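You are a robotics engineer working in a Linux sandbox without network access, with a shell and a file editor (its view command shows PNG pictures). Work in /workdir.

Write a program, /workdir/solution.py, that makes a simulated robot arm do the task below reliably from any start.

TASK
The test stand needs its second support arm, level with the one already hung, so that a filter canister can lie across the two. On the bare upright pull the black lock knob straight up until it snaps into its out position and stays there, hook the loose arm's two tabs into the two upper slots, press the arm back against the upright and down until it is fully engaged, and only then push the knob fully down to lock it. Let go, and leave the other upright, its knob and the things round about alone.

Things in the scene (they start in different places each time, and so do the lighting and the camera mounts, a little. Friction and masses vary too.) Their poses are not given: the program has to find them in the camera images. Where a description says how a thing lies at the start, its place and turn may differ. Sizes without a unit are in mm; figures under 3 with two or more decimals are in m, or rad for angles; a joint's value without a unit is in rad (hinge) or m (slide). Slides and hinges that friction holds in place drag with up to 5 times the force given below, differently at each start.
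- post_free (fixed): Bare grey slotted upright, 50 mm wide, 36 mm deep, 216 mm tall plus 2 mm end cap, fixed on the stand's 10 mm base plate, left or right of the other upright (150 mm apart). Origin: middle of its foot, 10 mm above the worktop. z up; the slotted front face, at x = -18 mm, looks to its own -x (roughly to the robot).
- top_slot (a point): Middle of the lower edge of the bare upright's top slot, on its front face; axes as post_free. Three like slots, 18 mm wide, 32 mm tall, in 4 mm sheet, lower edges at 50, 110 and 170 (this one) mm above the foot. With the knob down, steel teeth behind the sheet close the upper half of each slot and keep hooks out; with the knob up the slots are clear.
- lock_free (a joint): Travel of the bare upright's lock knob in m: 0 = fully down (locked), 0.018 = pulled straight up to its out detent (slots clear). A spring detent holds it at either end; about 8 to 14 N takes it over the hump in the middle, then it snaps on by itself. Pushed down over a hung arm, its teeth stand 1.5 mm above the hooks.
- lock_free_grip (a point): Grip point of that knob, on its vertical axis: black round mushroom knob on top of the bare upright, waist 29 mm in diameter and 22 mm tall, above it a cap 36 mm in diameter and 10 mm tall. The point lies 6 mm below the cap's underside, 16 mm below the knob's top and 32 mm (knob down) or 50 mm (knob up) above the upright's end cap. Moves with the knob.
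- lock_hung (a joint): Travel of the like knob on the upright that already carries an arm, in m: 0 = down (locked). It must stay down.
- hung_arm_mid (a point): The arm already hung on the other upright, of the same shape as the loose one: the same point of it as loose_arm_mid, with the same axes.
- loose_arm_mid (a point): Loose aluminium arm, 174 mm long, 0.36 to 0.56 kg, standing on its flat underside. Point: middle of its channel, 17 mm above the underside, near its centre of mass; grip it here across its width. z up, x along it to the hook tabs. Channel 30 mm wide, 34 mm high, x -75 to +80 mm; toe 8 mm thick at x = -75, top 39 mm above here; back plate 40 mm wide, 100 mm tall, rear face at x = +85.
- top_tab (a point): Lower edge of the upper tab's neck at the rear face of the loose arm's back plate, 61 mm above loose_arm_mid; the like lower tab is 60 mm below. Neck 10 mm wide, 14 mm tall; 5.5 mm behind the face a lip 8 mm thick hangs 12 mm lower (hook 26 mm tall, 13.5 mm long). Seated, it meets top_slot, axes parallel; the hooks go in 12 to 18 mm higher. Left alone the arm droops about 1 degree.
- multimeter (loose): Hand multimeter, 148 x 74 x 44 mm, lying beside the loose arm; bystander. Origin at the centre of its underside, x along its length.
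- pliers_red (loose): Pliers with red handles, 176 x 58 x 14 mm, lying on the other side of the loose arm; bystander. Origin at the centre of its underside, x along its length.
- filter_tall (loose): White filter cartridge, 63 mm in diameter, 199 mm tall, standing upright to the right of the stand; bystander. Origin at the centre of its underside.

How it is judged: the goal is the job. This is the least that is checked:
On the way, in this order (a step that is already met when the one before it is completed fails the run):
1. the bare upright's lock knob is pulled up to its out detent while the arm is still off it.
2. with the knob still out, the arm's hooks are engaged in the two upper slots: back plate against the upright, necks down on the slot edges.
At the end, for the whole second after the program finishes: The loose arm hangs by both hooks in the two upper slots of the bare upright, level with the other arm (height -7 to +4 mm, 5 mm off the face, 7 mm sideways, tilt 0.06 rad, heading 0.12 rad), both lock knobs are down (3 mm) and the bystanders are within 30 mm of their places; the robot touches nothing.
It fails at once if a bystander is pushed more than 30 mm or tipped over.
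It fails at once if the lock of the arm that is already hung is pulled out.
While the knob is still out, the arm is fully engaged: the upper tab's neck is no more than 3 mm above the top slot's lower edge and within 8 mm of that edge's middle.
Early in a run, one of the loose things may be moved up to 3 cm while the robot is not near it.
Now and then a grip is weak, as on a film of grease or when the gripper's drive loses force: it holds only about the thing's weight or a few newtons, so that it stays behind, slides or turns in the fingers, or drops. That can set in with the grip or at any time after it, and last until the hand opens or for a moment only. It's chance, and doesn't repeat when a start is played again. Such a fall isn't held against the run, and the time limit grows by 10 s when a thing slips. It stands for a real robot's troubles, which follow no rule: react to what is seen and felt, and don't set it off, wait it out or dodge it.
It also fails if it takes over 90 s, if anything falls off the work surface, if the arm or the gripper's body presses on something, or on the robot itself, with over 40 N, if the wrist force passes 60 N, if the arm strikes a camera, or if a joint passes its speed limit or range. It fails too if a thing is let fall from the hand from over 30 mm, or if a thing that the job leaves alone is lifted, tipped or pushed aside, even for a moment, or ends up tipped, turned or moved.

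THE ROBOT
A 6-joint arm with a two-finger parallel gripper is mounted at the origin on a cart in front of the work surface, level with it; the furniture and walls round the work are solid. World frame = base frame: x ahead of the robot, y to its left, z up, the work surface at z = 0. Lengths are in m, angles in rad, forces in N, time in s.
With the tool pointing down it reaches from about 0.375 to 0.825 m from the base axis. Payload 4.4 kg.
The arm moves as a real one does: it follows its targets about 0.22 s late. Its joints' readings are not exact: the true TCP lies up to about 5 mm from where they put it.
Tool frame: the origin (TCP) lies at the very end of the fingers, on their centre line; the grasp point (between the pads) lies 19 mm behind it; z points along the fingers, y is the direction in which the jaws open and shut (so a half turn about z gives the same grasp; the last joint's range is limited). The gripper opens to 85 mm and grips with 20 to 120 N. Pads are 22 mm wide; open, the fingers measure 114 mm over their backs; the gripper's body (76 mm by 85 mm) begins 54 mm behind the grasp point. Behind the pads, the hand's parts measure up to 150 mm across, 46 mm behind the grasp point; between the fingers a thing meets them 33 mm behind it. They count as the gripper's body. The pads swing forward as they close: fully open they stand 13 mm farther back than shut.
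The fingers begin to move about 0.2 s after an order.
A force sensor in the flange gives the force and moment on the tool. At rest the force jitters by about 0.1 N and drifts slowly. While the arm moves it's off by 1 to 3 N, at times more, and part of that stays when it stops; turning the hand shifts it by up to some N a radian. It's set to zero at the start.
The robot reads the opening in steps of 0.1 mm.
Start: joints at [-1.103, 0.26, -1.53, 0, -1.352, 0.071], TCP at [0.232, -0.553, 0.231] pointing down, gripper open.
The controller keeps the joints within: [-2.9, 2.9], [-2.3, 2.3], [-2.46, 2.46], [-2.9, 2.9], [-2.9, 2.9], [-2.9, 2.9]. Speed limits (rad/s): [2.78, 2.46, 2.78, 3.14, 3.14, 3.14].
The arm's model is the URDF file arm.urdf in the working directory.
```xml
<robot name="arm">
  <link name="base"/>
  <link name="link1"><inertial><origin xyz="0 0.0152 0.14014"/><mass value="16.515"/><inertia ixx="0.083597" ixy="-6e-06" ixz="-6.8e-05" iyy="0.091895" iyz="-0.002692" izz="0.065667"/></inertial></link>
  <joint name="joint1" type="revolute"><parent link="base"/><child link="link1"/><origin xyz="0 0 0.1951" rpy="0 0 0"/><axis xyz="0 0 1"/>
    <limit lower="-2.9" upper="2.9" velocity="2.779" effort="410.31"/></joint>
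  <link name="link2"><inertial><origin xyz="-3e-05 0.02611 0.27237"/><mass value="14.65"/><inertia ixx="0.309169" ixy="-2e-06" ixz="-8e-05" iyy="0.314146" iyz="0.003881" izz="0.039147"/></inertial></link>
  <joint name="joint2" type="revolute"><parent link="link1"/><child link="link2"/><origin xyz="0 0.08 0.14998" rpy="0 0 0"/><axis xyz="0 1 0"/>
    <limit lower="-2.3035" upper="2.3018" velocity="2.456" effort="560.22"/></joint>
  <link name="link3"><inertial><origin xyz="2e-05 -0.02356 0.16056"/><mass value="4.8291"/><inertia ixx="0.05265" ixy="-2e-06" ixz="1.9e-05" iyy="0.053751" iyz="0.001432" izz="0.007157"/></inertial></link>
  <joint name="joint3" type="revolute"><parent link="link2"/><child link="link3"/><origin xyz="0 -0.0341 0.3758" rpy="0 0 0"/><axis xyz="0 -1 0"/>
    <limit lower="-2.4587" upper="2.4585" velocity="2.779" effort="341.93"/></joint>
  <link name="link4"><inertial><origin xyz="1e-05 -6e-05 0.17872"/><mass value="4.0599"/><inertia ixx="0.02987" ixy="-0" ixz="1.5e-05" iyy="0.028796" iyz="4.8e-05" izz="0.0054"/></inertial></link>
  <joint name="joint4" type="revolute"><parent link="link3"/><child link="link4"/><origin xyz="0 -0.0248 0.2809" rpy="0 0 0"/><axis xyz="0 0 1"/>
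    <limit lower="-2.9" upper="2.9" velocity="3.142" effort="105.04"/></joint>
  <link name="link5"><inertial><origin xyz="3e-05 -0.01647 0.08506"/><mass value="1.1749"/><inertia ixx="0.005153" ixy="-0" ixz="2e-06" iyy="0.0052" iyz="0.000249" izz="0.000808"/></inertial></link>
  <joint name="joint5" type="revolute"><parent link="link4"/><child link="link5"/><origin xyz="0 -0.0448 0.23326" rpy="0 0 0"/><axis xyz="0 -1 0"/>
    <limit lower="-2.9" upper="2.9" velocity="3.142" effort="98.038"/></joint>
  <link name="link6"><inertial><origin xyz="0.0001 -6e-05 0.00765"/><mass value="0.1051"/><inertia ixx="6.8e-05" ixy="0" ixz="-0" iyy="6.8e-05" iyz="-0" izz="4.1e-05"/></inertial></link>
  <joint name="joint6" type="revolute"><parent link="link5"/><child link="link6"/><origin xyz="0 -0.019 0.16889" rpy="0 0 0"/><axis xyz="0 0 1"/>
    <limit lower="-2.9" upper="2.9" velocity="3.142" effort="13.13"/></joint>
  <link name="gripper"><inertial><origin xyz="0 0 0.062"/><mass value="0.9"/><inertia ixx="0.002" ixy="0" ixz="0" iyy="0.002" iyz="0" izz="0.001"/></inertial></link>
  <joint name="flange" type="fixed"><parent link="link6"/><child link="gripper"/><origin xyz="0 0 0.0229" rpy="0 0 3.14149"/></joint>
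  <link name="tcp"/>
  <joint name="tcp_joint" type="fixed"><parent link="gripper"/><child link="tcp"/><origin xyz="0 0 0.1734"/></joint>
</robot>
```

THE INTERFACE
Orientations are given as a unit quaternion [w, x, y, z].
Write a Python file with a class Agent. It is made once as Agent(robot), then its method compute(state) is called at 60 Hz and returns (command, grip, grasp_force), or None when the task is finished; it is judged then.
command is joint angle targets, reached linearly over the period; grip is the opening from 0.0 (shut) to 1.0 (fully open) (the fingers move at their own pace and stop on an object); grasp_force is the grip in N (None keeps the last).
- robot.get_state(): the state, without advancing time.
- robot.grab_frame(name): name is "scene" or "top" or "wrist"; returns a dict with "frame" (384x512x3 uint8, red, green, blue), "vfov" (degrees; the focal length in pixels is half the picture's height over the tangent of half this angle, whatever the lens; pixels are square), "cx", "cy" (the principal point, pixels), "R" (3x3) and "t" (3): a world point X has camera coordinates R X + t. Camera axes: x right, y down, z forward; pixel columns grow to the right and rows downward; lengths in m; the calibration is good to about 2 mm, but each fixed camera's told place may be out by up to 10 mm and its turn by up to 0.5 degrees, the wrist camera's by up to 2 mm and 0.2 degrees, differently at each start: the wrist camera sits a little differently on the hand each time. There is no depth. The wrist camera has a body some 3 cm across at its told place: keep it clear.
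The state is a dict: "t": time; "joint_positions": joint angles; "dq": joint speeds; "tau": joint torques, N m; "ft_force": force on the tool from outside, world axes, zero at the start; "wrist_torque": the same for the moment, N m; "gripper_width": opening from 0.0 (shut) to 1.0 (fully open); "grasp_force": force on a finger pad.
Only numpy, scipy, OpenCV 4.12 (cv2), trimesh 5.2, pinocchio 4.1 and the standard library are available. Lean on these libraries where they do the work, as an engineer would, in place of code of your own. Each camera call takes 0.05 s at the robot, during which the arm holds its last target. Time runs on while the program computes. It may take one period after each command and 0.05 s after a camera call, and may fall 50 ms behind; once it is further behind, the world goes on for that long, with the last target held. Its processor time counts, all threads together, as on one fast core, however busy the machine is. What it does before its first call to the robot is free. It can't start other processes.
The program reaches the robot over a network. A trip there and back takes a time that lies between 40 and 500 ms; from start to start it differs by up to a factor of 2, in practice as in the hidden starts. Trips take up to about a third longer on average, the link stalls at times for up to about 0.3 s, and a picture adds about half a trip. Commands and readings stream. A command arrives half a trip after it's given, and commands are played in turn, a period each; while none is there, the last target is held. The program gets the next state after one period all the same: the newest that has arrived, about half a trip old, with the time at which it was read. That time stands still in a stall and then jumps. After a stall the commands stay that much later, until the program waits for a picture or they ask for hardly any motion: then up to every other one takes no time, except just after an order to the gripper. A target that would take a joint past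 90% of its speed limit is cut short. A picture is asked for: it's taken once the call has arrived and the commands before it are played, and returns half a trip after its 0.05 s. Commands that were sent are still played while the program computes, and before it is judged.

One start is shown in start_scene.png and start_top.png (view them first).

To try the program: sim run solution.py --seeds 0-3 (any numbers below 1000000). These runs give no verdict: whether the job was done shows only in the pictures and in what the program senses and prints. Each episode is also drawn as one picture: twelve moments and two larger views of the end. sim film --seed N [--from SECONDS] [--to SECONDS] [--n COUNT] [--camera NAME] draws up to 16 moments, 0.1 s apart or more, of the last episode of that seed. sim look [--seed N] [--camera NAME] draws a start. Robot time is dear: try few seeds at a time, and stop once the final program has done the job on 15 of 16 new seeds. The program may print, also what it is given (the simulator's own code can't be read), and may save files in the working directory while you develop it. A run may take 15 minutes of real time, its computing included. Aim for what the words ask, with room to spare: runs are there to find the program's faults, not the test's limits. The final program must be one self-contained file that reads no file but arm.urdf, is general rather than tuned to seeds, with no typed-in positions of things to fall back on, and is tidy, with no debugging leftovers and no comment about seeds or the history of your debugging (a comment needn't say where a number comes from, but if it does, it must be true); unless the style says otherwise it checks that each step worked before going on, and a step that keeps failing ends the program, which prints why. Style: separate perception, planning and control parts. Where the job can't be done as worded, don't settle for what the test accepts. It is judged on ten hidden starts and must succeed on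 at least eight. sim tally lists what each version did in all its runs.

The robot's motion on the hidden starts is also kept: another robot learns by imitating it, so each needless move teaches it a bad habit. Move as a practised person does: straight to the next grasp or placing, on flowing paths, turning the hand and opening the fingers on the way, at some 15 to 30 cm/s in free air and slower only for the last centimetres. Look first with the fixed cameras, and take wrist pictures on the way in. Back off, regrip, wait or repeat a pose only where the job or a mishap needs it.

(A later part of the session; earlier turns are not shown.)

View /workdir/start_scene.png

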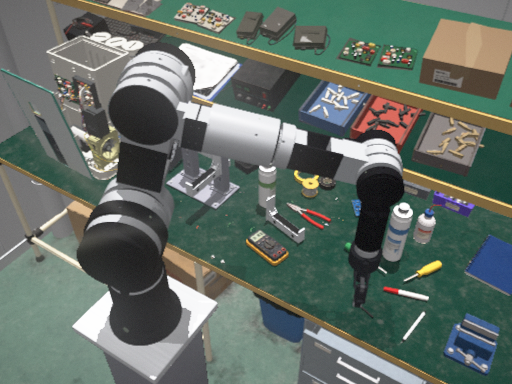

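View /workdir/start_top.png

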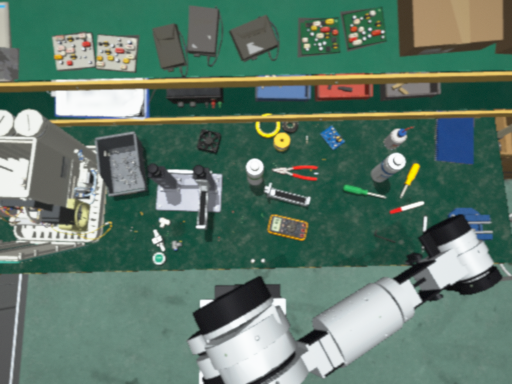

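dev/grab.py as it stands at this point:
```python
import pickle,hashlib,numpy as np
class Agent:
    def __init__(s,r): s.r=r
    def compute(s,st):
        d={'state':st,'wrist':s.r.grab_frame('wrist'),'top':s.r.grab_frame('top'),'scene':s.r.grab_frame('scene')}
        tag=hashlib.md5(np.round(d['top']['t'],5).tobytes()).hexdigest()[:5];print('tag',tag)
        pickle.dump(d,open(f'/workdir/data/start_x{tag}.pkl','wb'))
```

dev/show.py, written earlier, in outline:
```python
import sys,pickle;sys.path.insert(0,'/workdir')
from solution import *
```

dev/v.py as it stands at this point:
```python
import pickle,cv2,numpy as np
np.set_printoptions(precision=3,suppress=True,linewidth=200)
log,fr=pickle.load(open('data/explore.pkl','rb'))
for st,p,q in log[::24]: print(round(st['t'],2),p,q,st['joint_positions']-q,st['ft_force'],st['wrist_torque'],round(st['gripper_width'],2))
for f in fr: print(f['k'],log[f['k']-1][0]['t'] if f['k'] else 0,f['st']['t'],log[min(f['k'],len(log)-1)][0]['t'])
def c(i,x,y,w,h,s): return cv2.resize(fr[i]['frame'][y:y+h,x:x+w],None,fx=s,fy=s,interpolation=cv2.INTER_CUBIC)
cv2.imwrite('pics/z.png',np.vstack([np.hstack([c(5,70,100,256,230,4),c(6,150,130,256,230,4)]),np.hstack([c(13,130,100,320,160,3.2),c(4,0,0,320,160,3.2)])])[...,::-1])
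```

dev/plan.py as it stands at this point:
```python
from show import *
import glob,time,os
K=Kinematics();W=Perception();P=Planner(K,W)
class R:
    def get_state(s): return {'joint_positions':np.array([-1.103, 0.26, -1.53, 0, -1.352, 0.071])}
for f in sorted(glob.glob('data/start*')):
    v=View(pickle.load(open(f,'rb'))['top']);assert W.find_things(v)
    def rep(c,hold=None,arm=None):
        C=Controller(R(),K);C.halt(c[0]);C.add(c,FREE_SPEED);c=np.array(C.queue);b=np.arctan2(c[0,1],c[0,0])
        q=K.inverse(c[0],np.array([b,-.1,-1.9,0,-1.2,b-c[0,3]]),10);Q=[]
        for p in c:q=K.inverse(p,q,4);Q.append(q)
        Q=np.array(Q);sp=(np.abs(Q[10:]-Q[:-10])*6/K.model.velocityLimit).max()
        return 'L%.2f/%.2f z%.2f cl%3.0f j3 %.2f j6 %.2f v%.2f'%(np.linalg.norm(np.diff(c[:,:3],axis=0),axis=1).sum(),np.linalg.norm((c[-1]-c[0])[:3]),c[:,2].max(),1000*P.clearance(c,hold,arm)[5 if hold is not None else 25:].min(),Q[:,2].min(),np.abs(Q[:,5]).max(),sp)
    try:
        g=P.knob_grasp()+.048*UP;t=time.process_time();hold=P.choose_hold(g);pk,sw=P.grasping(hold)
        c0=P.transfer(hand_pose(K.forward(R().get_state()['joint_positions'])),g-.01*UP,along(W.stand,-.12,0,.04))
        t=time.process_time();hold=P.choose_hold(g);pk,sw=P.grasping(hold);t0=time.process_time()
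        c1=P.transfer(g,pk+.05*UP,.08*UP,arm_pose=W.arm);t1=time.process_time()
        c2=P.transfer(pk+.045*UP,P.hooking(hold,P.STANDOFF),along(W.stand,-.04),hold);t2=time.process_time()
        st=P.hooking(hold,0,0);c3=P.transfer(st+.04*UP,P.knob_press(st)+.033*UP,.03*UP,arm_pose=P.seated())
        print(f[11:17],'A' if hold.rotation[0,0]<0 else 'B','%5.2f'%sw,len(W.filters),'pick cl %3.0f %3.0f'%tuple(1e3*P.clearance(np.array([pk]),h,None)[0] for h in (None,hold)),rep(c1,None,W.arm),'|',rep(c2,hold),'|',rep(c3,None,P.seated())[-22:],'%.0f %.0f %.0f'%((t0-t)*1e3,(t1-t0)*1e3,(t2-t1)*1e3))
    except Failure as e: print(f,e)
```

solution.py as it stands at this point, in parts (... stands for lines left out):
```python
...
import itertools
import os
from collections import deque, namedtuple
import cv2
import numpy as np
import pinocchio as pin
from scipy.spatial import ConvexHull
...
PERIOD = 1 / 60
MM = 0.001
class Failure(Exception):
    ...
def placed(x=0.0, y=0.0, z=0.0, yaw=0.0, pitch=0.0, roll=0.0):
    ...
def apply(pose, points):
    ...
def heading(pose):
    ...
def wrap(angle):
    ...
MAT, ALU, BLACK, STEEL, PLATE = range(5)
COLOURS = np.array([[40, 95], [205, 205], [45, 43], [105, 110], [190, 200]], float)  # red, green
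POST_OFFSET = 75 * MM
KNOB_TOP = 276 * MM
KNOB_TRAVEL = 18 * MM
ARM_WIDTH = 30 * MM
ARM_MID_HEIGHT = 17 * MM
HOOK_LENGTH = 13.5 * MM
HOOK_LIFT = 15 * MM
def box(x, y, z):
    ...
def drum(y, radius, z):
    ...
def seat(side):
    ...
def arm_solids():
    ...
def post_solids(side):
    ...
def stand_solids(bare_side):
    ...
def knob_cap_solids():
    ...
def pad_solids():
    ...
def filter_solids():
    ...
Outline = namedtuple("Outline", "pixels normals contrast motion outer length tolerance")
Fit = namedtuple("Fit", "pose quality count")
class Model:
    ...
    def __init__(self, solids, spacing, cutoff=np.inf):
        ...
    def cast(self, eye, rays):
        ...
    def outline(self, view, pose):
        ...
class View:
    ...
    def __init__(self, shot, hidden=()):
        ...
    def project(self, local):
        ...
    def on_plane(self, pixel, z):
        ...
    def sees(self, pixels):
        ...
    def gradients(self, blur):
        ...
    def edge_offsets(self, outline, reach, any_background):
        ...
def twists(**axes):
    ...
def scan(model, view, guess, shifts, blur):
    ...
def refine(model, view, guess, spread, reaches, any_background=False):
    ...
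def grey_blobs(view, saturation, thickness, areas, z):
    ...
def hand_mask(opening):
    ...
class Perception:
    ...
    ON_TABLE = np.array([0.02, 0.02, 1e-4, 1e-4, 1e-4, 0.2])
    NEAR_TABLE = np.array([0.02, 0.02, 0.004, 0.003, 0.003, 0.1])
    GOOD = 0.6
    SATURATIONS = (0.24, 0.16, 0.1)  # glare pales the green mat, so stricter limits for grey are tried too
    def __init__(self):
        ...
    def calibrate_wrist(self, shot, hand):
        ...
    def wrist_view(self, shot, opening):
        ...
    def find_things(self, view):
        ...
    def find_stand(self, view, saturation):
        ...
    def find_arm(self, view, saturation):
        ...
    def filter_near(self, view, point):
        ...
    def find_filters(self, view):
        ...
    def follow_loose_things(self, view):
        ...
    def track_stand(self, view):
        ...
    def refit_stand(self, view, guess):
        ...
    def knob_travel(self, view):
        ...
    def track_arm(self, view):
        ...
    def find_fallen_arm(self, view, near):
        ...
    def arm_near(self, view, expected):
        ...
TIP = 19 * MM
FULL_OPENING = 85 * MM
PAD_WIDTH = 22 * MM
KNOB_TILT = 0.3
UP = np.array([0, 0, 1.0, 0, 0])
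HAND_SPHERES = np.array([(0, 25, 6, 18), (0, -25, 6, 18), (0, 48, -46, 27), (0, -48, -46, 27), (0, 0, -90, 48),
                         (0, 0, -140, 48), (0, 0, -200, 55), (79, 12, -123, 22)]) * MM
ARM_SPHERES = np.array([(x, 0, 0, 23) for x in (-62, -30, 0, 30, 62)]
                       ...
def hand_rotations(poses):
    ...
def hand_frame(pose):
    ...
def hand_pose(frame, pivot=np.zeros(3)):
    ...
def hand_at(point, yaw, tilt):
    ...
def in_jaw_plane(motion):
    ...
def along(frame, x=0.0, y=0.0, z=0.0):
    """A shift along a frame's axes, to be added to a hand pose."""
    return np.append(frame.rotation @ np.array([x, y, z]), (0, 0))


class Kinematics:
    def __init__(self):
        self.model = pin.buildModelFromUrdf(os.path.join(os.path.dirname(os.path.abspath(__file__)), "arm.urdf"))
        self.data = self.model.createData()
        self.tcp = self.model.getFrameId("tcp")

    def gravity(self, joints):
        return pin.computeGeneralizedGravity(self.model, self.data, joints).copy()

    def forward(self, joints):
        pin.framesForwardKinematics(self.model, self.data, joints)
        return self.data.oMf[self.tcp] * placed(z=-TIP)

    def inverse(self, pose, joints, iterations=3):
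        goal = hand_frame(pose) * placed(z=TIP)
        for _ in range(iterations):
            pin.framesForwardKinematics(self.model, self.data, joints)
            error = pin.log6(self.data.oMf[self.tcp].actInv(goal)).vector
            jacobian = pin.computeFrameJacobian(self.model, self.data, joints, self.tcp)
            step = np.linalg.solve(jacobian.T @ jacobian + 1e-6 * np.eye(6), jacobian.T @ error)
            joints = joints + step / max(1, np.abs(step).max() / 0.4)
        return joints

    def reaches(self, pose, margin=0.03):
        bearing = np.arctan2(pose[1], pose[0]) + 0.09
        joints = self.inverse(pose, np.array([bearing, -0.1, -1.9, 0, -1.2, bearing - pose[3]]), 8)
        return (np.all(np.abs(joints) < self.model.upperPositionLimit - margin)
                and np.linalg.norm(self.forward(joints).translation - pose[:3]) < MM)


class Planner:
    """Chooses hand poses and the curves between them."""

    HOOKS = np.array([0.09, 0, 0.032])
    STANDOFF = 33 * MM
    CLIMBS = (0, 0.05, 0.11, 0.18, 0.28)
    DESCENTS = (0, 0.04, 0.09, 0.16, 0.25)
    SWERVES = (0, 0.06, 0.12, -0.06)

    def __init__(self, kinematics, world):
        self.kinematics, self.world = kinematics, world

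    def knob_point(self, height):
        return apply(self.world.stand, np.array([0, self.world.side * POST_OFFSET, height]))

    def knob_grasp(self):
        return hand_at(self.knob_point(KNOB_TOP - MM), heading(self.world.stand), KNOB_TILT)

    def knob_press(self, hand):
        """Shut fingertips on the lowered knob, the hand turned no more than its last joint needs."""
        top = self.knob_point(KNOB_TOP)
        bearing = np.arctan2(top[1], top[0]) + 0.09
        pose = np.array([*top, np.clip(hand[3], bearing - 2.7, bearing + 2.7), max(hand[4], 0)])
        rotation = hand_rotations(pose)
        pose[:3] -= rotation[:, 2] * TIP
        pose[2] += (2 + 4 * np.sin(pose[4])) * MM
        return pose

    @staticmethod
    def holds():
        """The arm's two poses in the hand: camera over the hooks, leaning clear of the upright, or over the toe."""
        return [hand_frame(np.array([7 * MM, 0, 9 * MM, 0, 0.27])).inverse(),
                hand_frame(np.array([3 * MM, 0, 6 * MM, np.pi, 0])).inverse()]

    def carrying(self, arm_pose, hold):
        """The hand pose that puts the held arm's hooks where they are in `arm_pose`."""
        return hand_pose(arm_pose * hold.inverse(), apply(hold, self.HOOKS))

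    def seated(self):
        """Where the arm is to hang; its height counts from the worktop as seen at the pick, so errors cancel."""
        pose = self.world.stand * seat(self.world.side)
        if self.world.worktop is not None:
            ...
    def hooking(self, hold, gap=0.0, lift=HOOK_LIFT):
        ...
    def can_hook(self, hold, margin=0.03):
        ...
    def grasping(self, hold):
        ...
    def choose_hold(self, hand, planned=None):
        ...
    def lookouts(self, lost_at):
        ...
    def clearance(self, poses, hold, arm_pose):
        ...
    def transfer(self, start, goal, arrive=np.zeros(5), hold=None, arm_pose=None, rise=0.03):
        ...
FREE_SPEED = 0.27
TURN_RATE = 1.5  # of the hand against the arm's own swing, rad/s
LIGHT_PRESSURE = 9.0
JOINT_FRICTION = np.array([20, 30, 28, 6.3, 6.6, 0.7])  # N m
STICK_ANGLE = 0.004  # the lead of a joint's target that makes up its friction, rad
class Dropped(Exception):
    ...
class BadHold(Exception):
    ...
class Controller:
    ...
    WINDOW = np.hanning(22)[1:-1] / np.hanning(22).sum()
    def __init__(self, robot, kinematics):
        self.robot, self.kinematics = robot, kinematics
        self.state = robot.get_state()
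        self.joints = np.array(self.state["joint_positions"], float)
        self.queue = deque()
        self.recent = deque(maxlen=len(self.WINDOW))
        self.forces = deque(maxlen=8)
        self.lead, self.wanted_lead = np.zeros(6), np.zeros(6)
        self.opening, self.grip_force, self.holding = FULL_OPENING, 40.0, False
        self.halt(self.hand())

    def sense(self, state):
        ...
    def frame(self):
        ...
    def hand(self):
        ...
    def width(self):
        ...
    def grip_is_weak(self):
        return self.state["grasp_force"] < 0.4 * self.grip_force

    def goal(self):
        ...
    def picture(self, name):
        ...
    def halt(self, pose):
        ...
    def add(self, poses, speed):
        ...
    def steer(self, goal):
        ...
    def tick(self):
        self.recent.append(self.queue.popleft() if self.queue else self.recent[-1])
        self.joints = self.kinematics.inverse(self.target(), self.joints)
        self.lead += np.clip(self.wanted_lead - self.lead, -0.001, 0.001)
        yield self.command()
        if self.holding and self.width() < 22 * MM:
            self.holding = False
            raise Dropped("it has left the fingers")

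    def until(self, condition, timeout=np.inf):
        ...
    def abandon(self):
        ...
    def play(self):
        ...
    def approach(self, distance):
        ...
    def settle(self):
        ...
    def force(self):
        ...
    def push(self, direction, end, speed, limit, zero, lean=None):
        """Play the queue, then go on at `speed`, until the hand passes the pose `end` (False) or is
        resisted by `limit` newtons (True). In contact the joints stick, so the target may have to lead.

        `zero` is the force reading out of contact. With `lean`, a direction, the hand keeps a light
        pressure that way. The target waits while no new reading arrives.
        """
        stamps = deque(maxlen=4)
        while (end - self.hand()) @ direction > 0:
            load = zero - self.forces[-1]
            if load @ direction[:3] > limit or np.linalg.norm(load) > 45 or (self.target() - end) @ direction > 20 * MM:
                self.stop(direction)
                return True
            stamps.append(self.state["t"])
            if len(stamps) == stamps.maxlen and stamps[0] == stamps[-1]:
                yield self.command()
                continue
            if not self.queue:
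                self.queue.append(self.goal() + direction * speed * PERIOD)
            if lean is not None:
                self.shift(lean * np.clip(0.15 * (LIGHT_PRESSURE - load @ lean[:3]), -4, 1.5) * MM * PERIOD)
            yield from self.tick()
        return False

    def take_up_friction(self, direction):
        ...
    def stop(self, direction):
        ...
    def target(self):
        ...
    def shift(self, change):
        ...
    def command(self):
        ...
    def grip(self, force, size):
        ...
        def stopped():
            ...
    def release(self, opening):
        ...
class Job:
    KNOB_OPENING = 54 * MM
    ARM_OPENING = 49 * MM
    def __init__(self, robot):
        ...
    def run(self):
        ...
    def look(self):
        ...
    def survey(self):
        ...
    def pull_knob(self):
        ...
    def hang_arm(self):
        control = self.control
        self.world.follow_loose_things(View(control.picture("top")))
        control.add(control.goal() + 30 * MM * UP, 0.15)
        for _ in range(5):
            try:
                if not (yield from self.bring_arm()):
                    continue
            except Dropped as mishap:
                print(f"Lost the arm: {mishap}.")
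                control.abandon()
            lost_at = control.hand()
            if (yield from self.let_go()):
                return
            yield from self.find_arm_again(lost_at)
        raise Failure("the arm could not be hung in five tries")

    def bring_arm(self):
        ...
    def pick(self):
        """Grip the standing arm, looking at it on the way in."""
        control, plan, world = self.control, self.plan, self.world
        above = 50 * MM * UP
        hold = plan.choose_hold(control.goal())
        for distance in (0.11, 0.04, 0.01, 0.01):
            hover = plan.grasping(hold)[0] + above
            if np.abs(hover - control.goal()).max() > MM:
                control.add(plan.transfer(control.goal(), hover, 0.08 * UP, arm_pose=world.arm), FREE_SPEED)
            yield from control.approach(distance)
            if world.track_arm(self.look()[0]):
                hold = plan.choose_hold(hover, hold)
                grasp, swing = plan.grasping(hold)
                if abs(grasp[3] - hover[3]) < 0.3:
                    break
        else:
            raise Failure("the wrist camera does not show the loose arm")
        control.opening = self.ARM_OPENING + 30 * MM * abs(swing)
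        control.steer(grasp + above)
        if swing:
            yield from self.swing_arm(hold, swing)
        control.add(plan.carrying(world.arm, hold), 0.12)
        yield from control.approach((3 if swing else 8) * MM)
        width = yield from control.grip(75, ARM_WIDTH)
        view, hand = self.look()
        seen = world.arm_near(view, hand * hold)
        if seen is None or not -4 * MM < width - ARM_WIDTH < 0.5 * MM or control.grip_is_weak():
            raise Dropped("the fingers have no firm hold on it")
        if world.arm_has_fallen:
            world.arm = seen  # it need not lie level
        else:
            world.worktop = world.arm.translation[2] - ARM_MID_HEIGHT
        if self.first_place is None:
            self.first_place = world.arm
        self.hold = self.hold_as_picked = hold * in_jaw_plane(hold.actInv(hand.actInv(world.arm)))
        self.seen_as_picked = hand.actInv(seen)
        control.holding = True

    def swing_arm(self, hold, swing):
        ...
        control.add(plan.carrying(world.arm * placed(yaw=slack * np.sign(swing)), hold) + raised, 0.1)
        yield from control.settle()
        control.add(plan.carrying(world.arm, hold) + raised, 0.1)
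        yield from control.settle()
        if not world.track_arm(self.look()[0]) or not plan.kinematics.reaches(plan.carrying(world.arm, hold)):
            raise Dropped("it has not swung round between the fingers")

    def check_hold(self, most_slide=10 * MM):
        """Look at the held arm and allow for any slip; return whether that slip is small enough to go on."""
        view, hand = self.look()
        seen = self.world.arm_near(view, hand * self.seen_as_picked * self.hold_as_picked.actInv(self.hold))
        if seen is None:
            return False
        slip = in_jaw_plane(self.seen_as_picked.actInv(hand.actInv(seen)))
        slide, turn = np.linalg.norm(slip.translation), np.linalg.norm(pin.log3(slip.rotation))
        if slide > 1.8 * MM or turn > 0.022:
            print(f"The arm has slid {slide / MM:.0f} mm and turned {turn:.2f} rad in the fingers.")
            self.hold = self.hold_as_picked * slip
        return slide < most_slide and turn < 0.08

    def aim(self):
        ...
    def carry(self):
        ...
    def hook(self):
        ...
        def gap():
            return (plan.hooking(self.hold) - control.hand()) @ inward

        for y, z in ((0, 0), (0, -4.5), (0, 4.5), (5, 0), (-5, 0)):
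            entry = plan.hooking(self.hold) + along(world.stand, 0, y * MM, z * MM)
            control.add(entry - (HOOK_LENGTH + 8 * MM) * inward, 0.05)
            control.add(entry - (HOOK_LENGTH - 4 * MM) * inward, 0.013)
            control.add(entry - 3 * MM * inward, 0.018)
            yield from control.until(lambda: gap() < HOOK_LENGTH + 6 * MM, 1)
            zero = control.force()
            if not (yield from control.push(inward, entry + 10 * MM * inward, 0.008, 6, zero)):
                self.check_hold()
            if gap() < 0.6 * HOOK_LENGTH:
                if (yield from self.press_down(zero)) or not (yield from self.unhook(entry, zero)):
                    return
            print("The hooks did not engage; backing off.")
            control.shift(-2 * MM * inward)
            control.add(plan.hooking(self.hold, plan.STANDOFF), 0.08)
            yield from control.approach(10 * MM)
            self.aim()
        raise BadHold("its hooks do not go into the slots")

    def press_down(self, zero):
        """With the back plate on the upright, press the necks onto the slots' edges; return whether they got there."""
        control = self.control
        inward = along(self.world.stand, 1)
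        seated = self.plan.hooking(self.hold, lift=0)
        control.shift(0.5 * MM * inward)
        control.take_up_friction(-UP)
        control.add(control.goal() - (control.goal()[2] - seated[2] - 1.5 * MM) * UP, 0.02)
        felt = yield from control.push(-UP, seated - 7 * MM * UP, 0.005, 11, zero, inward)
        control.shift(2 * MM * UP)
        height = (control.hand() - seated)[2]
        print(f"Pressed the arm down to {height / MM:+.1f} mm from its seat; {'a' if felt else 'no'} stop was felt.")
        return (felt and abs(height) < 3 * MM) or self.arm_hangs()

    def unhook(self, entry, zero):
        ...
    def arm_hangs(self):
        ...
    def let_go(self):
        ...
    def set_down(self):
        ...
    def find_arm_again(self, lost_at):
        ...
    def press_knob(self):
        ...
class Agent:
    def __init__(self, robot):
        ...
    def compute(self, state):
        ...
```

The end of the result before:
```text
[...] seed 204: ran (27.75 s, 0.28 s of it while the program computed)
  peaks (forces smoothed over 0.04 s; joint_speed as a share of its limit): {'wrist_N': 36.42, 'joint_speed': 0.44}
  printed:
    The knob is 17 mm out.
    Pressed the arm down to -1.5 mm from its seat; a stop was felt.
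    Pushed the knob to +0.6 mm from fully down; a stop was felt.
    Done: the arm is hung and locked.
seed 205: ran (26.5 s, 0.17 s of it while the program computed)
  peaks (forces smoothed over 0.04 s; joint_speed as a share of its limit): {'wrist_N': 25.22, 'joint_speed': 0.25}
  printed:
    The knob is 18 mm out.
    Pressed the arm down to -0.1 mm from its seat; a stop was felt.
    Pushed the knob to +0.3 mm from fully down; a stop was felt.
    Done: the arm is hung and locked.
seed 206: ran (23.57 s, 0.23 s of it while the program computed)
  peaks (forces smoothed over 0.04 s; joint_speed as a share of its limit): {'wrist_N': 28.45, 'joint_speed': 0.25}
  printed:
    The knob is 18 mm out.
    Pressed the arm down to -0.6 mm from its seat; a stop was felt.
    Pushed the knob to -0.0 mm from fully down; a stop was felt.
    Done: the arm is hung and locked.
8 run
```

```bash
cd /workdir && sim run solution.py --seeds 207-215 | grep -v drawn; python - <<'E'
import cv2,glob,numpy as np
ims=[]
for s in range(200,216):
    f=max(glob.glob(f'pics/film_*_{s}.png'),key=lambda p:int(p.split('_')[1]));im=cv2.imread(f)[675:]
    im=im[:,:600].copy();cv2.putText(im,str(s),(500,30),0,1,(0,255,255),2);ims.append(cv2.resize(im,None,fx=.8,fy=.8))
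cv2.imwrite('pics/z.png',np.vstack([np.hstack(ims[i:i+4]) for i in range(0,16,4)]))
E
```

View /workdir/pics/z.png

```text
seed 207: ran (24.8 s, 0.4 s of it while the program computed)
  peaks (forces smoothed over 0.04 s; joint_speed as a share of its limit): {'wrist_N': 30.99, 'joint_speed': 0.26}
  printed:
    The knob is 17 mm out.
    Pressed the arm down to -1.2 mm from its seat; a stop was felt.
    Pushed the knob to +0.2 mm from fully down; a stop was felt.
    Done: the arm is hung and locked.
seed 208: ran (24.52 s, 0.17 s of it while the program computed)
  peaks (forces smoothed over 0.04 s; joint_speed as a share of its limit): {'wrist_N': 31.51, 'joint_speed': 0.23}
  printed:
    The knob is 18 mm out.
    Pressed the arm down to -0.7 mm from its seat; a stop was felt.
    Pushed the knob to +0.1 mm from fully down; a stop was felt.
    Done: the arm is hung and locked.
seed 209: ran (26.0 s, 0.34 s of it while the program computed)
  peaks (forces smoothed over 0.04 s; joint_speed as a share of its limit): {'wrist_N': 57.65, 'joint_speed': 0.39}
  printed:
    The knob is 18 mm out.
    Pressed the arm down to +4.1 mm from its seat; a stop was felt.
    Pushed the knob to +0.4 mm from fully down; a stop was felt.
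    Done: the arm is hung and locked.
seed 210: ran (8.72 s, 0.37 s of it while the program computed)
  peaks (forces smoothed over 0.04 s; joint_speed as a share of its limit): {'wrist_N': 27.24, 'joint_speed': 0.23}
  printed:
    The knob is 18 mm out.
    Stopped: the loose arm lies where the hand cannot take it.
seed 211: ran (25.92 s, 0.28 s of it while the program computed)
  peaks (forces smoothed over 0.04 s; joint_speed as a share of its limit): {'wrist_N': 25.01, 'joint_speed': 0.3}
  printed:
    The knob is 17 mm out.
    Pressed the arm down to -0.7 mm from its seat; a stop was felt.
    Pushed the knob to -0.4 mm from fully down; a stop was felt.
    Done: the arm is hung and locked.
seed 212: ran (24.03 s, 0.46 s of it while the program computed)
  peaks (forces smoothed over 0.04 s; joint_speed as a share of its limit): {'wrist_N': 40.38, 'joint_speed': 0.34}
  printed:
    The knob is 18 mm out.
    Pressed the arm down to -0.3 mm from its seat; a stop was felt.
    Pushed the knob to +0.4 mm from fully down; a stop was felt.
    Done: the arm is hung and locked.
seed 213: ran (24.92 s, 0.23 s of it while the program computed)
  peaks (forces smoothed over 0.04 s; joint_speed as a share of its limit): {'wrist_N': 27.21, 'joint_speed': 0.24}
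  printed:
    The knob is 18 mm out.
    Pressed the arm down to -0.2 mm from its seat; a stop was felt.
    Pushed the knob to +0.2 mm from fully down; a stop was felt.
    Done: the arm is hung and locked.
seed 214: ran (24.27 s, 0.19 s of it while the program computed)
  peaks (forces smoothed over 0.04 s; joint_speed as a share of its limit): {'wrist_N': 37.27, 'joint_speed': 0.48}
  printed:
    The knob is 17 mm out.
    Pressed the arm down to -0.6 mm from its seat; a stop was felt.
    Pushed the knob to +0.5 mm from fully down; a stop was felt.
    Done: the arm is hung and locked.
seed 215: ran (26.62 s, 0.33 s of it while the program computed)
  peaks (forces smoothed over 0.04 s; joint_speed as a share of its limit): {'wrist_N': 31.89, 'joint_speed': 0.66}
  printed:
    The knob is 19 mm out.
    Pressed the arm down to -0.2 mm from its seat; a stop was felt.
    Pushed the knob to +0.4 mm from fully down; a stop was felt.
    Done: the arm is hung and locked.
9 run
```

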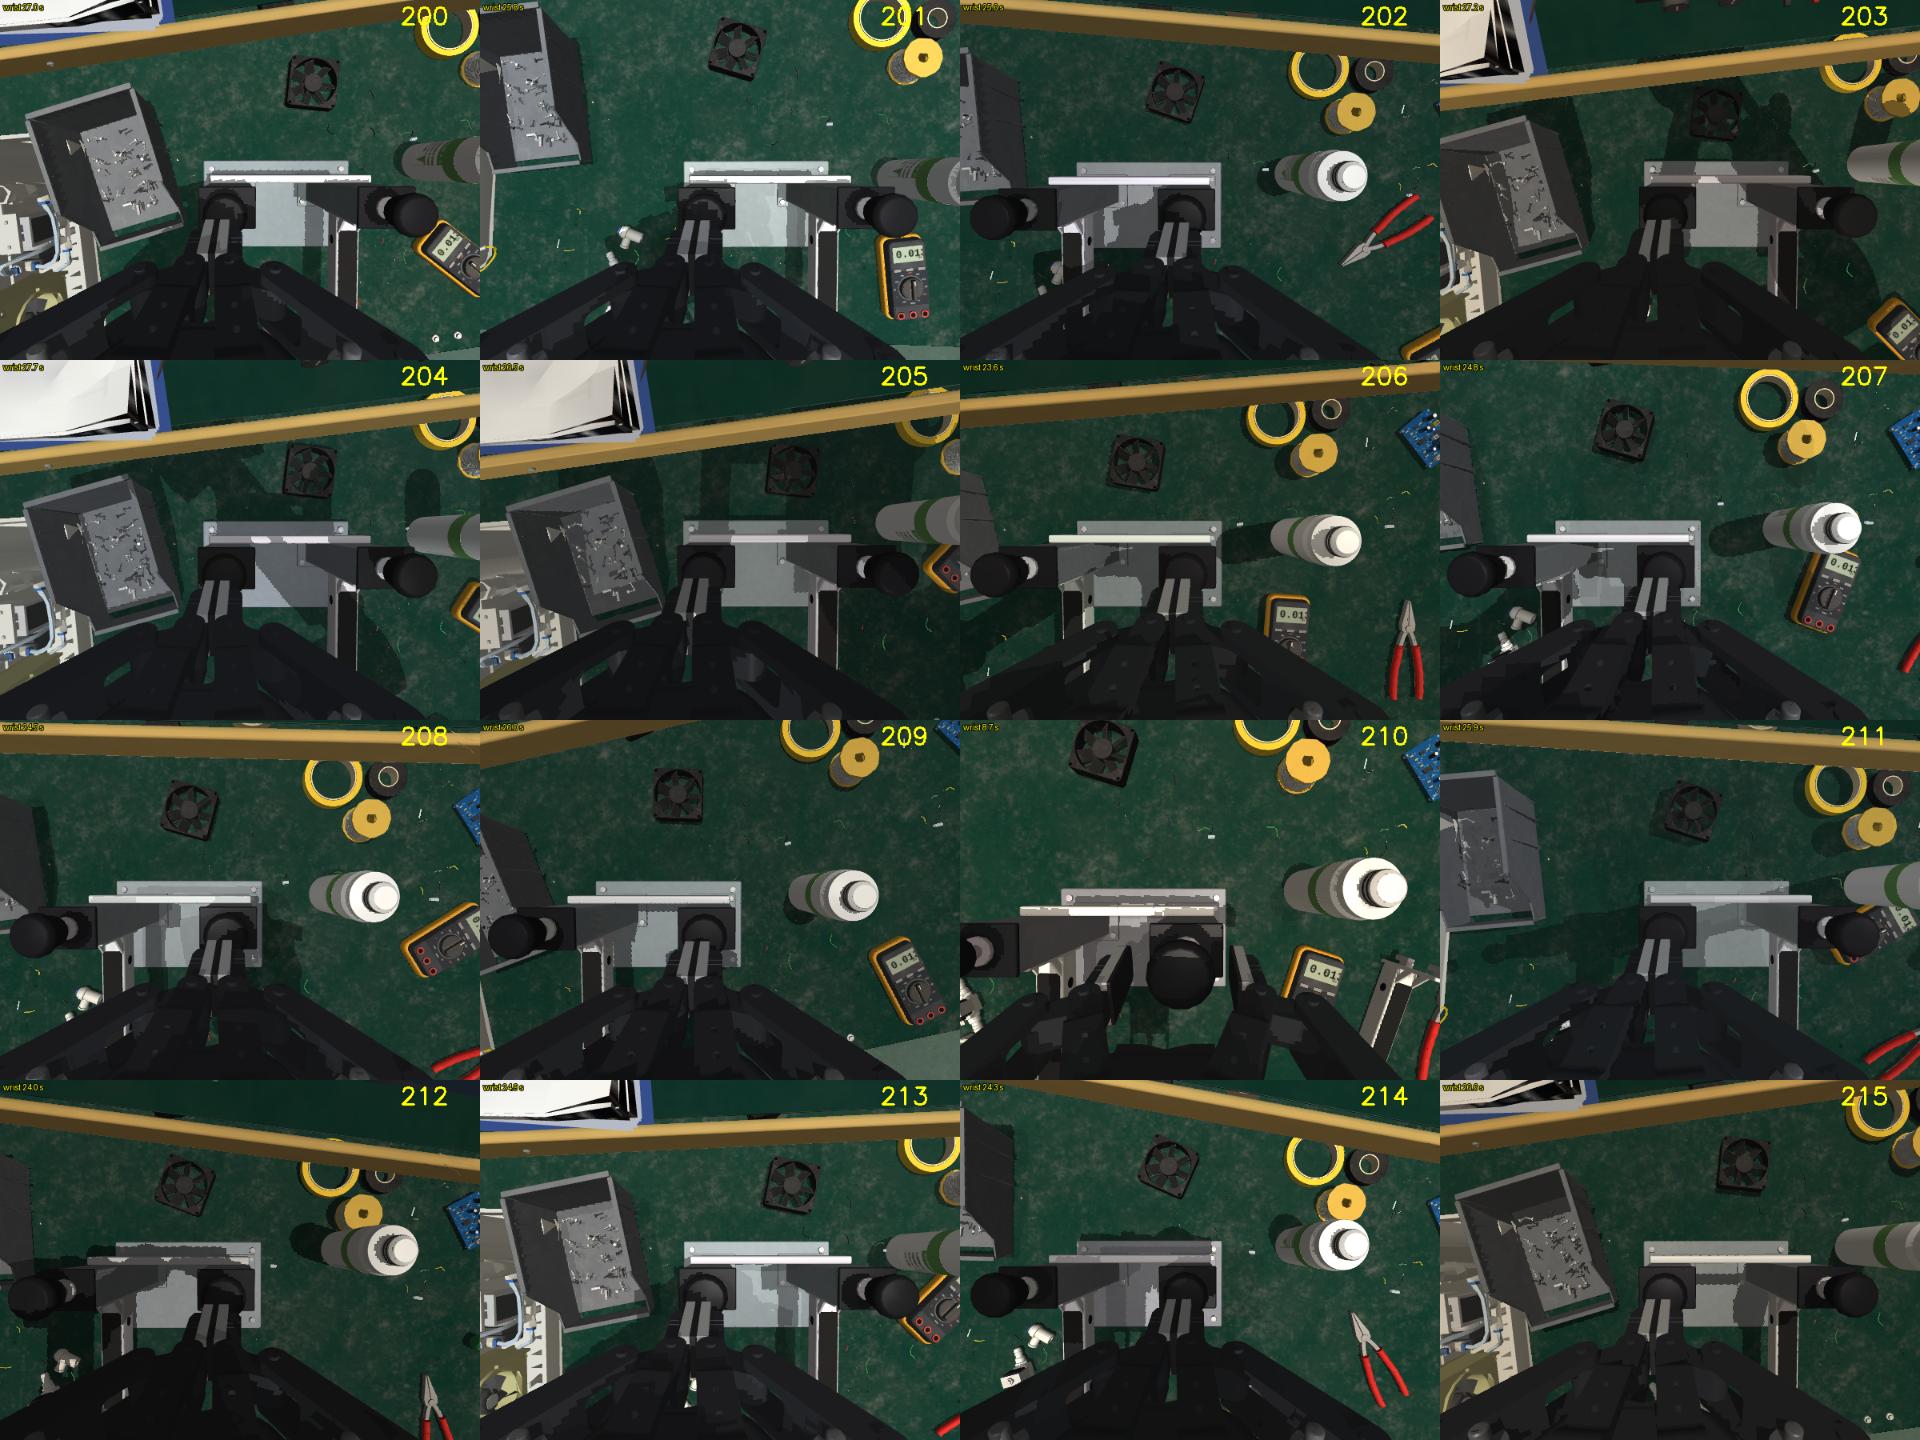

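```bash
cd /workdir && sim film --seed 209 --from 15.5 --to 21.5 --n 16 --camera wrist; cp $(ls -t pics/*.png | head -1) pics/z.png; sim run dev/grab.py --seeds 210 | grep tag
```

View /workdir/pics/z.png

```text
picture: /workdir/pics/part_0_209.png
    tag 9f288
```

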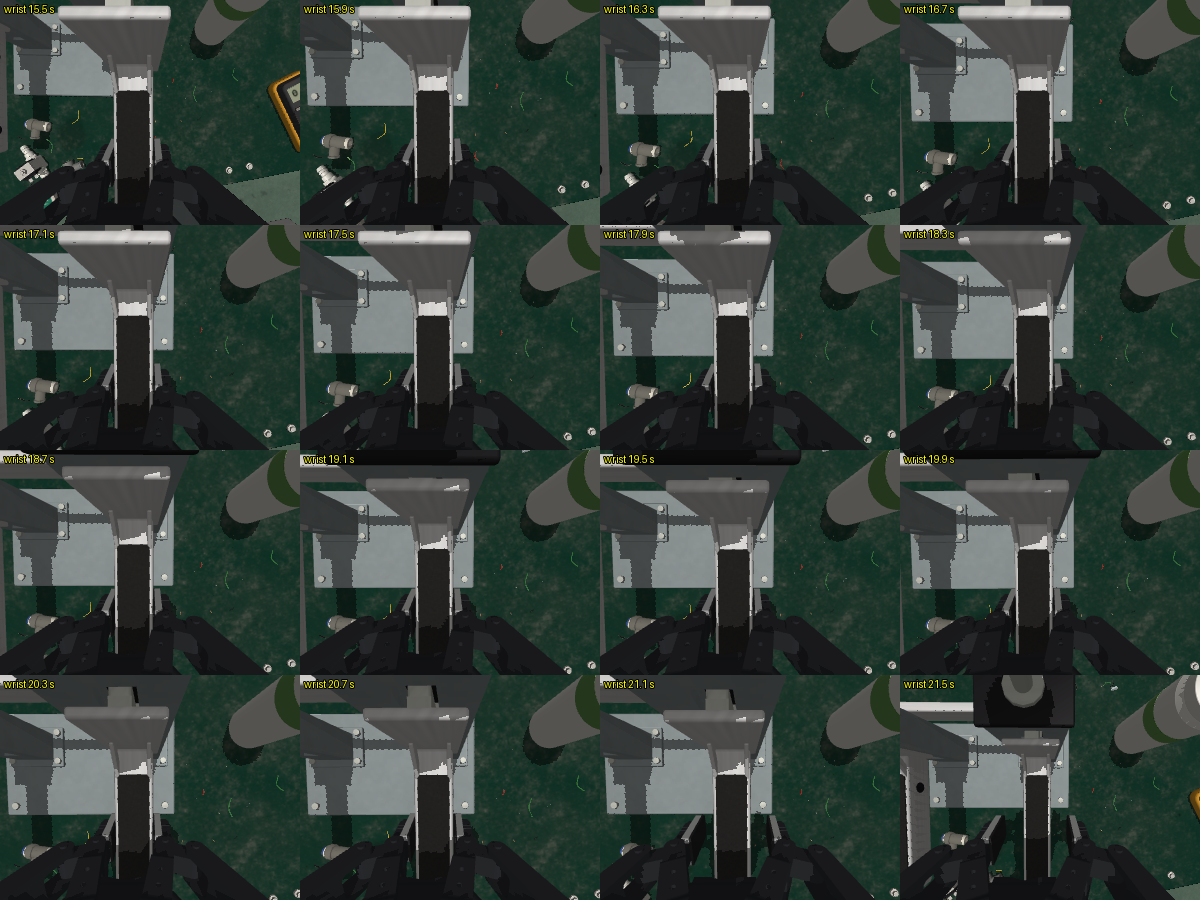

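```bash
cd /workdir && cat > dev/reach.py <<'E'
from show import *
K=Kinematics();W=Perception();P=Planner(K,W)
W.find_things(View(pickle.load(open('data/start_x9f288.pkl','rb'))['top']))
print(W.stand.translation,heading(W.stand),W.side,W.arm.translation,heading(W.arm))
def q(p):
    b=np.arctan2(p[1],p[0])+.09;return K.inverse(p,np.array([b,-.1,-1.9,0,-1.2,b-p[3]]),10)
for h in P.holds():
    print(P.grasping(h),P.can_hook(h,.04))
    for p in (P.hooking(h,lift=0),P.hooking(h),P.hooking(h,P.STANDOFF)): print(p,q(p),P.clearance(p[None],None,None))
for tilt in (.27,.24,.21,.18,.15,.1):
  for x,z in ((7,9),(2,9)):
    h=hand_frame(np.array([x*MM,0,z*MM,0,tilt])).inverse();p=P.hooking(h,lift=0)
    cam=P.seated().actInv(hand_frame(p)*placed(.079,.012,-.123)).translation*1000
    print(tilt,x,q(P.hooking(h,P.STANDOFF))[2].round(3),P.clearance(p[None],None,None)*1000,cam)
E
python dev/reach.py; sed -n '/def can_hook/,/def lookouts/p' solution.py
```

```text
[ 0.516  0.038 -0.   ] 0.04505322111352573 -1 [ 0.39  -0.33   0.017] -0.27084524586473757
(array([ 0.397, -0.332,  0.026, -0.271,  0.27 ]), np.float64(0.0)) False
[ 0.424 -0.041  0.128  0.045  0.27 ] [-0.008 -0.336 -2.386  0.019 -0.822 -0.065] [0.011]
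[ 0.424 -0.041  0.143  0.045  0.27 ] [-0.008 -0.362 -2.372  0.019 -0.862 -0.064] [0.011]
[ 0.391 -0.043  0.143  0.045  0.27 ] [-0.014 -0.481 -2.452  0.02  -0.901 -0.07 ] [0.044]
(array([ 0.393, -0.331,  0.023, -3.412, -0.   ]), np.float64(0.0)) False
[ 0.42  -0.042  0.125 -3.097 -0.   ] [ 0.003 -0.082 -2.157  0.    -1.066  3.099] [0.031]
[ 0.42  -0.042  0.14  -3.097 -0.   ] [ 0.003 -0.104 -2.144  0.    -1.101  3.099] [0.032]
[ 0.387 -0.043  0.14  -3.097 -0.   ] [-0.001 -0.2   -2.228  0.    -1.113  3.096] [0.065]
0.27 7 -2.452 [10.67] [ 50.33  -12.    148.616]
0.27 2 -2.464 [15.67] [ 45.33  -12.    148.616]
0.24 7 -2.426 [6.502] [ 54.498 -12.    147.253]
0.24 2 -2.438 [11.502] [ 49.498 -12.    147.253]
0.21 7 -2.399 [2.376] [ 58.624 -12.    145.766]
0.21 2 -2.411 [7.376] [ 53.624 -12.    145.766]
0.18 7 -2.372 [-1.703] [ 62.703 -12.    144.156]
0.18 2 -2.385 [3.297] [ 57.703 -12.    144.156]
0.15 7 -2.346 [-5.732] [ 66.732 -12.    142.424]
0.15 2 -2.358 [-0.732] [ 61.732 -12.    142.424]
0.1 7 -2.302 [-12.326] [ 73.326 -12.    139.272]
0.1 2 -2.314 [-7.326] [ 68.326 -12.    139.272]
    def can_hook(self, hold, margin=0.03):
        poses = np.array([self.hooking(hold, lift=0), self.hooking(hold), self.hooking(hold, self.STANDOFF)])
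        return (all(self.kinematics.reaches(pose, margin) for pose in poses)
                and self.clearance(poses, None, None).min() > 5 * MM)

    def grasping(self, hold):
        """The hand pose for picking the arm with a hold, and the angle by which the arm must first be swung
        round because the last joint cannot turn far enough; None if the hand cannot get there."""
        for swing in sorted(0.03 * np.arange(-14, 15), key=abs):
            pose = self.carrying(self.world.arm * placed(yaw=swing), hold)
            if self.kinematics.reaches(pose, 0.04):
                return pose, swing
        return None

    def choose_hold(self, hand, planned=None):
        """Of the holds that serve for both picking and hooking, the planned one, else the one with the least turning
        and the most room."""
        costs = []
        for hold in self.holds():
            grasp = self.grasping(hold)
            if grasp is not None and self.can_hook(hold, 0.04):
                pose, swing = grasp
                turning = abs(pose[3] - hand[3]) + abs(self.hooking(hold)[3] - pose[3])
                crowding = max(0, 0.02 - self.clearance(np.array([pose]), None, None)[0])
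                keeps_plan = planned is not None and hold.isApprox(planned)
                costs.append((turning + 10 * abs(swing) + 300 * crowding - 3 * keeps_plan, hold))
        if not costs:
            raise Failure("the loose arm lies where the hand cannot take it")
        return min(costs, key=lambda pair: pair[0])[1]

    def lookouts(self, lost_at):
```

```bash
cd /workdir && cat > dev/patch8.py <<'E'
s=open('solution.py').read()
def rep(a,b):
    global s
    assert s.count(a)==1,(s.count(a),a)
    s=s.replace(a,b)
i=s.index("    @staticmethod\n    def holds");j=s.index("    def carrying")
s=s[:i]+'''    @staticmethod
    def holds():
        """The arm's poses in the hand, each with its cost. With the camera over the hooks the hand leans back to clear
        the upright; where the elbow cannot fold enough for that, it leans less and grips nearer the toe."""
        return [(hand_frame(np.array([x * MM, 0, z * MM, yaw, tilt])).inverse(), cost)
                for x, z, yaw, tilt, cost in ((7, 9, 0, 0.27, 0), (3, 6, np.pi, 0, 0),
                                              (-5, 8.5, 0, 0.18, 4), (-17, 8, 0, 0.09, 6))]

'''+s[j:]
rep("        for hold in self.holds():\n            grasp","        for hold, cost in self.holds():\n            grasp")
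rep("costs.append((turning + 10","costs.append((cost + turning + 10")
rep("""        control = self.control
        inward = along(self.world.stand, 1)
        seated = self.plan.hooking(self.hold, lift=0)
""","""        control = self.control
        inward = along(self.world.stand, 1)
        has_slipped = not self.check_hold(2 * MM, 0.025)
        seated = self.plan.hooking(self.hold, lift=0)
""")
rep("""        control.add(control.goal() - (control.goal()[2] - seated[2] - 1.5 * MM) * UP, 0.02)
""","""        if not has_slipped:
            control.add(control.goal() - (control.goal()[2] - seated[2] - 1.5 * MM) * UP, 0.02)
""")
rep("most_slide=10 * MM):","most_slide=10 * MM, most_turn=0.08):")
rep("turn < 0.08","turn < most_turn")
rep("        view, hand = self.look()\n        seen = self.world.arm_near(view, hand * self.seen_as","        self.control.grip_faltered = False\n        view, hand = self.look()\n        seen = self.world.arm_near(view, hand * self.seen_as")
rep("""        self.opening, self.grip_force, self.holding = FULL_OPENING, 40.0, False
""","""        self.opening, self.grip_force = FULL_OPENING, 40.0
        self.holding = self.grip_faltered = False
""")
rep("""        yield self.command()
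        if self.holding and self.width() < 22 * MM:""","""        yield self.command()
        self.grip_faltered = self.holding and (self.grip_faltered or self.grip_is_weak())
        if self.holding and self.width() < 22 * MM:""")
rep("< 0.4 * self.grip_force","< 0.65 * self.grip_force")
rep("""            if not self.queue:
                self.queue.append(""","""            if self.grip_faltered:
                self.queue.clear()
            if not self.queue:
                self.queue.append(""")
rep("""        pressure that way. The target waits while no new reading arrives.
""","""        pressure that way. The target waits while no new reading arrives. Once the grip has faltered,
        contact may come anywhere, so the faster queued motion is given up.
""")
rep("""            if not (yield from control.push(inward, entry + 10 * MM * inward, 0.008, 6, zero)):
                self.check_hold()
            if gap() < 0.6 * HOOK_LENGTH:
                if (yield from self.press_down(zero)) or not (yield from self.unhook(entry, zero)):
                    return
""","""            yield from control.push(inward, entry + 10 * MM * inward, 0.008, 6, zero)
            steady = self.check_hold(2 * MM, 0.025)
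            if gap() < 0.6 * HOOK_LENGTH:
                if (yield from self.press_down(zero, steady)) or not (yield from self.unhook(entry, zero)):
                    return
""")
rep("        has_slipped = not self.check_hold(2 * MM, 0.025)\n","")
rep("        if not has_slipped:\n","        if steady:\n")
rep('''    def press_down(self, zero):
        """With the back plate on the upright, press the necks onto the slots' edges; return whether they got there."""
''','''    def press_down(self, zero, steady):
        """With the back plate on the upright, press the necks onto the slots' edges; return whether they got there.
        Unless the arm has stayed steady in the fingers, the whole way is gone slowly."""
''')
open('solution.py','w').write(s)
E
cp solution.py dev/v2.py; python dev/patch8.py; sim run dev/grab.py --seeds 300-379 | grep -E "^seed [0-9]+:|tag" | paste - - | awk '{print $2,$NF}' > dev/tags2.txt
sed -i "s/v=View(pickle.load(open(f,'rb'))\['top'\]);assert W.find_things(v)/v=View(pickle.load(open(f,'rb'))['top'])\n    if not W.find_things(v): print(f,'NOT FOUND');continue/; s/'A' if hold.rotation\[0,0\]<0 else 'B'/('A' if hold.rotation[0,0]<0 else 'B%.0f'%(100*hand_pose(hold.inverse())[4])),'%.3f'%W.stand.translation[0]/" dev/plan.py; python dev/plan.py > dev/plan.out; wc -l dev/plan.out; awk '{print $2}' dev/plan.out | sort | uniq -c; grep -vE "^[x0-9a-f_]{6} (A|B27) [0-9.]+  0.00 [1-3] pick cl +([2-9][0-9]|1[0-9][0-9]|2[0-9][0-9]) " dev/plan.out; awk '{print $3}' dev/plan.out | sort -n | head -8 | tr '\n' ' '
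```

```text
137 dev/plan.out
     32 A
      2 B18
    101 B27
      1 NOT
      1 the
data/start_x16567.pkl NOT FOUND
x32dd2 B27 0.644  0.24 1 pick cl  75  75 L0.42/0.39 z0.33 cl 11 j3 -1.81 j6 2.85 v0.62 | L0.28/0.27 z0.14 cl 10 j3 -2.24 j6 2.82 v0.70 | j3 -2.06 j6 0.19 v0.26 174 44 11
x74eeb B27 0.578  0.00 1 pick cl  10  10 L0.61/0.52 z0.35 cl 19 j3 -1.78 j6 1.62 v0.25 | L0.59/0.47 z0.22 cl 10 j3 -2.34 j6 1.61 v0.35 | j3 -2.13 j6 0.62 v0.25 63 266 101
x8f626 B18 0.516  0.00 1 pick cl 123 123 L0.45/0.42 z0.33 cl 18 j3 -2.18 j6 0.53 v0.25 | L0.32/0.31 z0.14 cl 10 j3 -2.41 j6 0.49 v0.28 | j3 -2.27 j6 0.03 v0.26 37 75 34
data/start_x98537.pkl the loose arm lies where the hand cannot take it
x9f288 B18 0.516  0.00 1 pick cl 133 117 L0.43/0.41 z0.33 cl 18 j3 -2.16 j6 0.46 v0.24 | L0.30/0.29 z0.14 cl 10 j3 -2.43 j6 0.47 v0.27 | j3 -2.29 j6 0.06 v0.26 32 64 45
xbef0e B27 0.611 -0.39 1 pick cl 138 138 L0.44/0.42 z0.33 cl 18 j3 -1.71 j6 2.83 v0.61 | L0.30/0.29 z0.14 cl 10 j3 -2.24 j6 2.81 v0.69 | j3 -2.09 j6 0.13 v0.25 190 27 10
xcf7b3 B27 0.594  0.00 2 pick cl  11  11 L0.59/0.49 z0.35 cl 11 j3 -1.85 j6 2.32 v0.51 | L0.53/0.40 z0.25 cl 10 j3 -2.19 j6 2.31 v0.65 | j3 -2.08 j6 0.61 v0.25 49 253 158
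xf6d70 A 0.585  0.00 1 pick cl   7   7 L0.55/0.50 z0.33 cl  7 j3 -2.12 j6 1.05 v0.36 | L0.55/0.44 z0.22 cl 10 j3 -2.12 j6 2.30 v0.34 | j3 -1.67 j6 2.45 v0.27 49 126 193
xfa1c7 B27 0.631 -0.21 1 pick cl 127 127 L0.47/0.45 z0.33 cl 18 j3 -1.76 j6 2.85 v0.62 | L0.36/0.36 z0.14 cl 10 j3 -2.21 j6 2.83 v0.72 | j3 -2.05 j6 0.26 v0.26 125 76 36
FOUND loose 0.516 0.516 0.531 0.540 0.546 0.555
```

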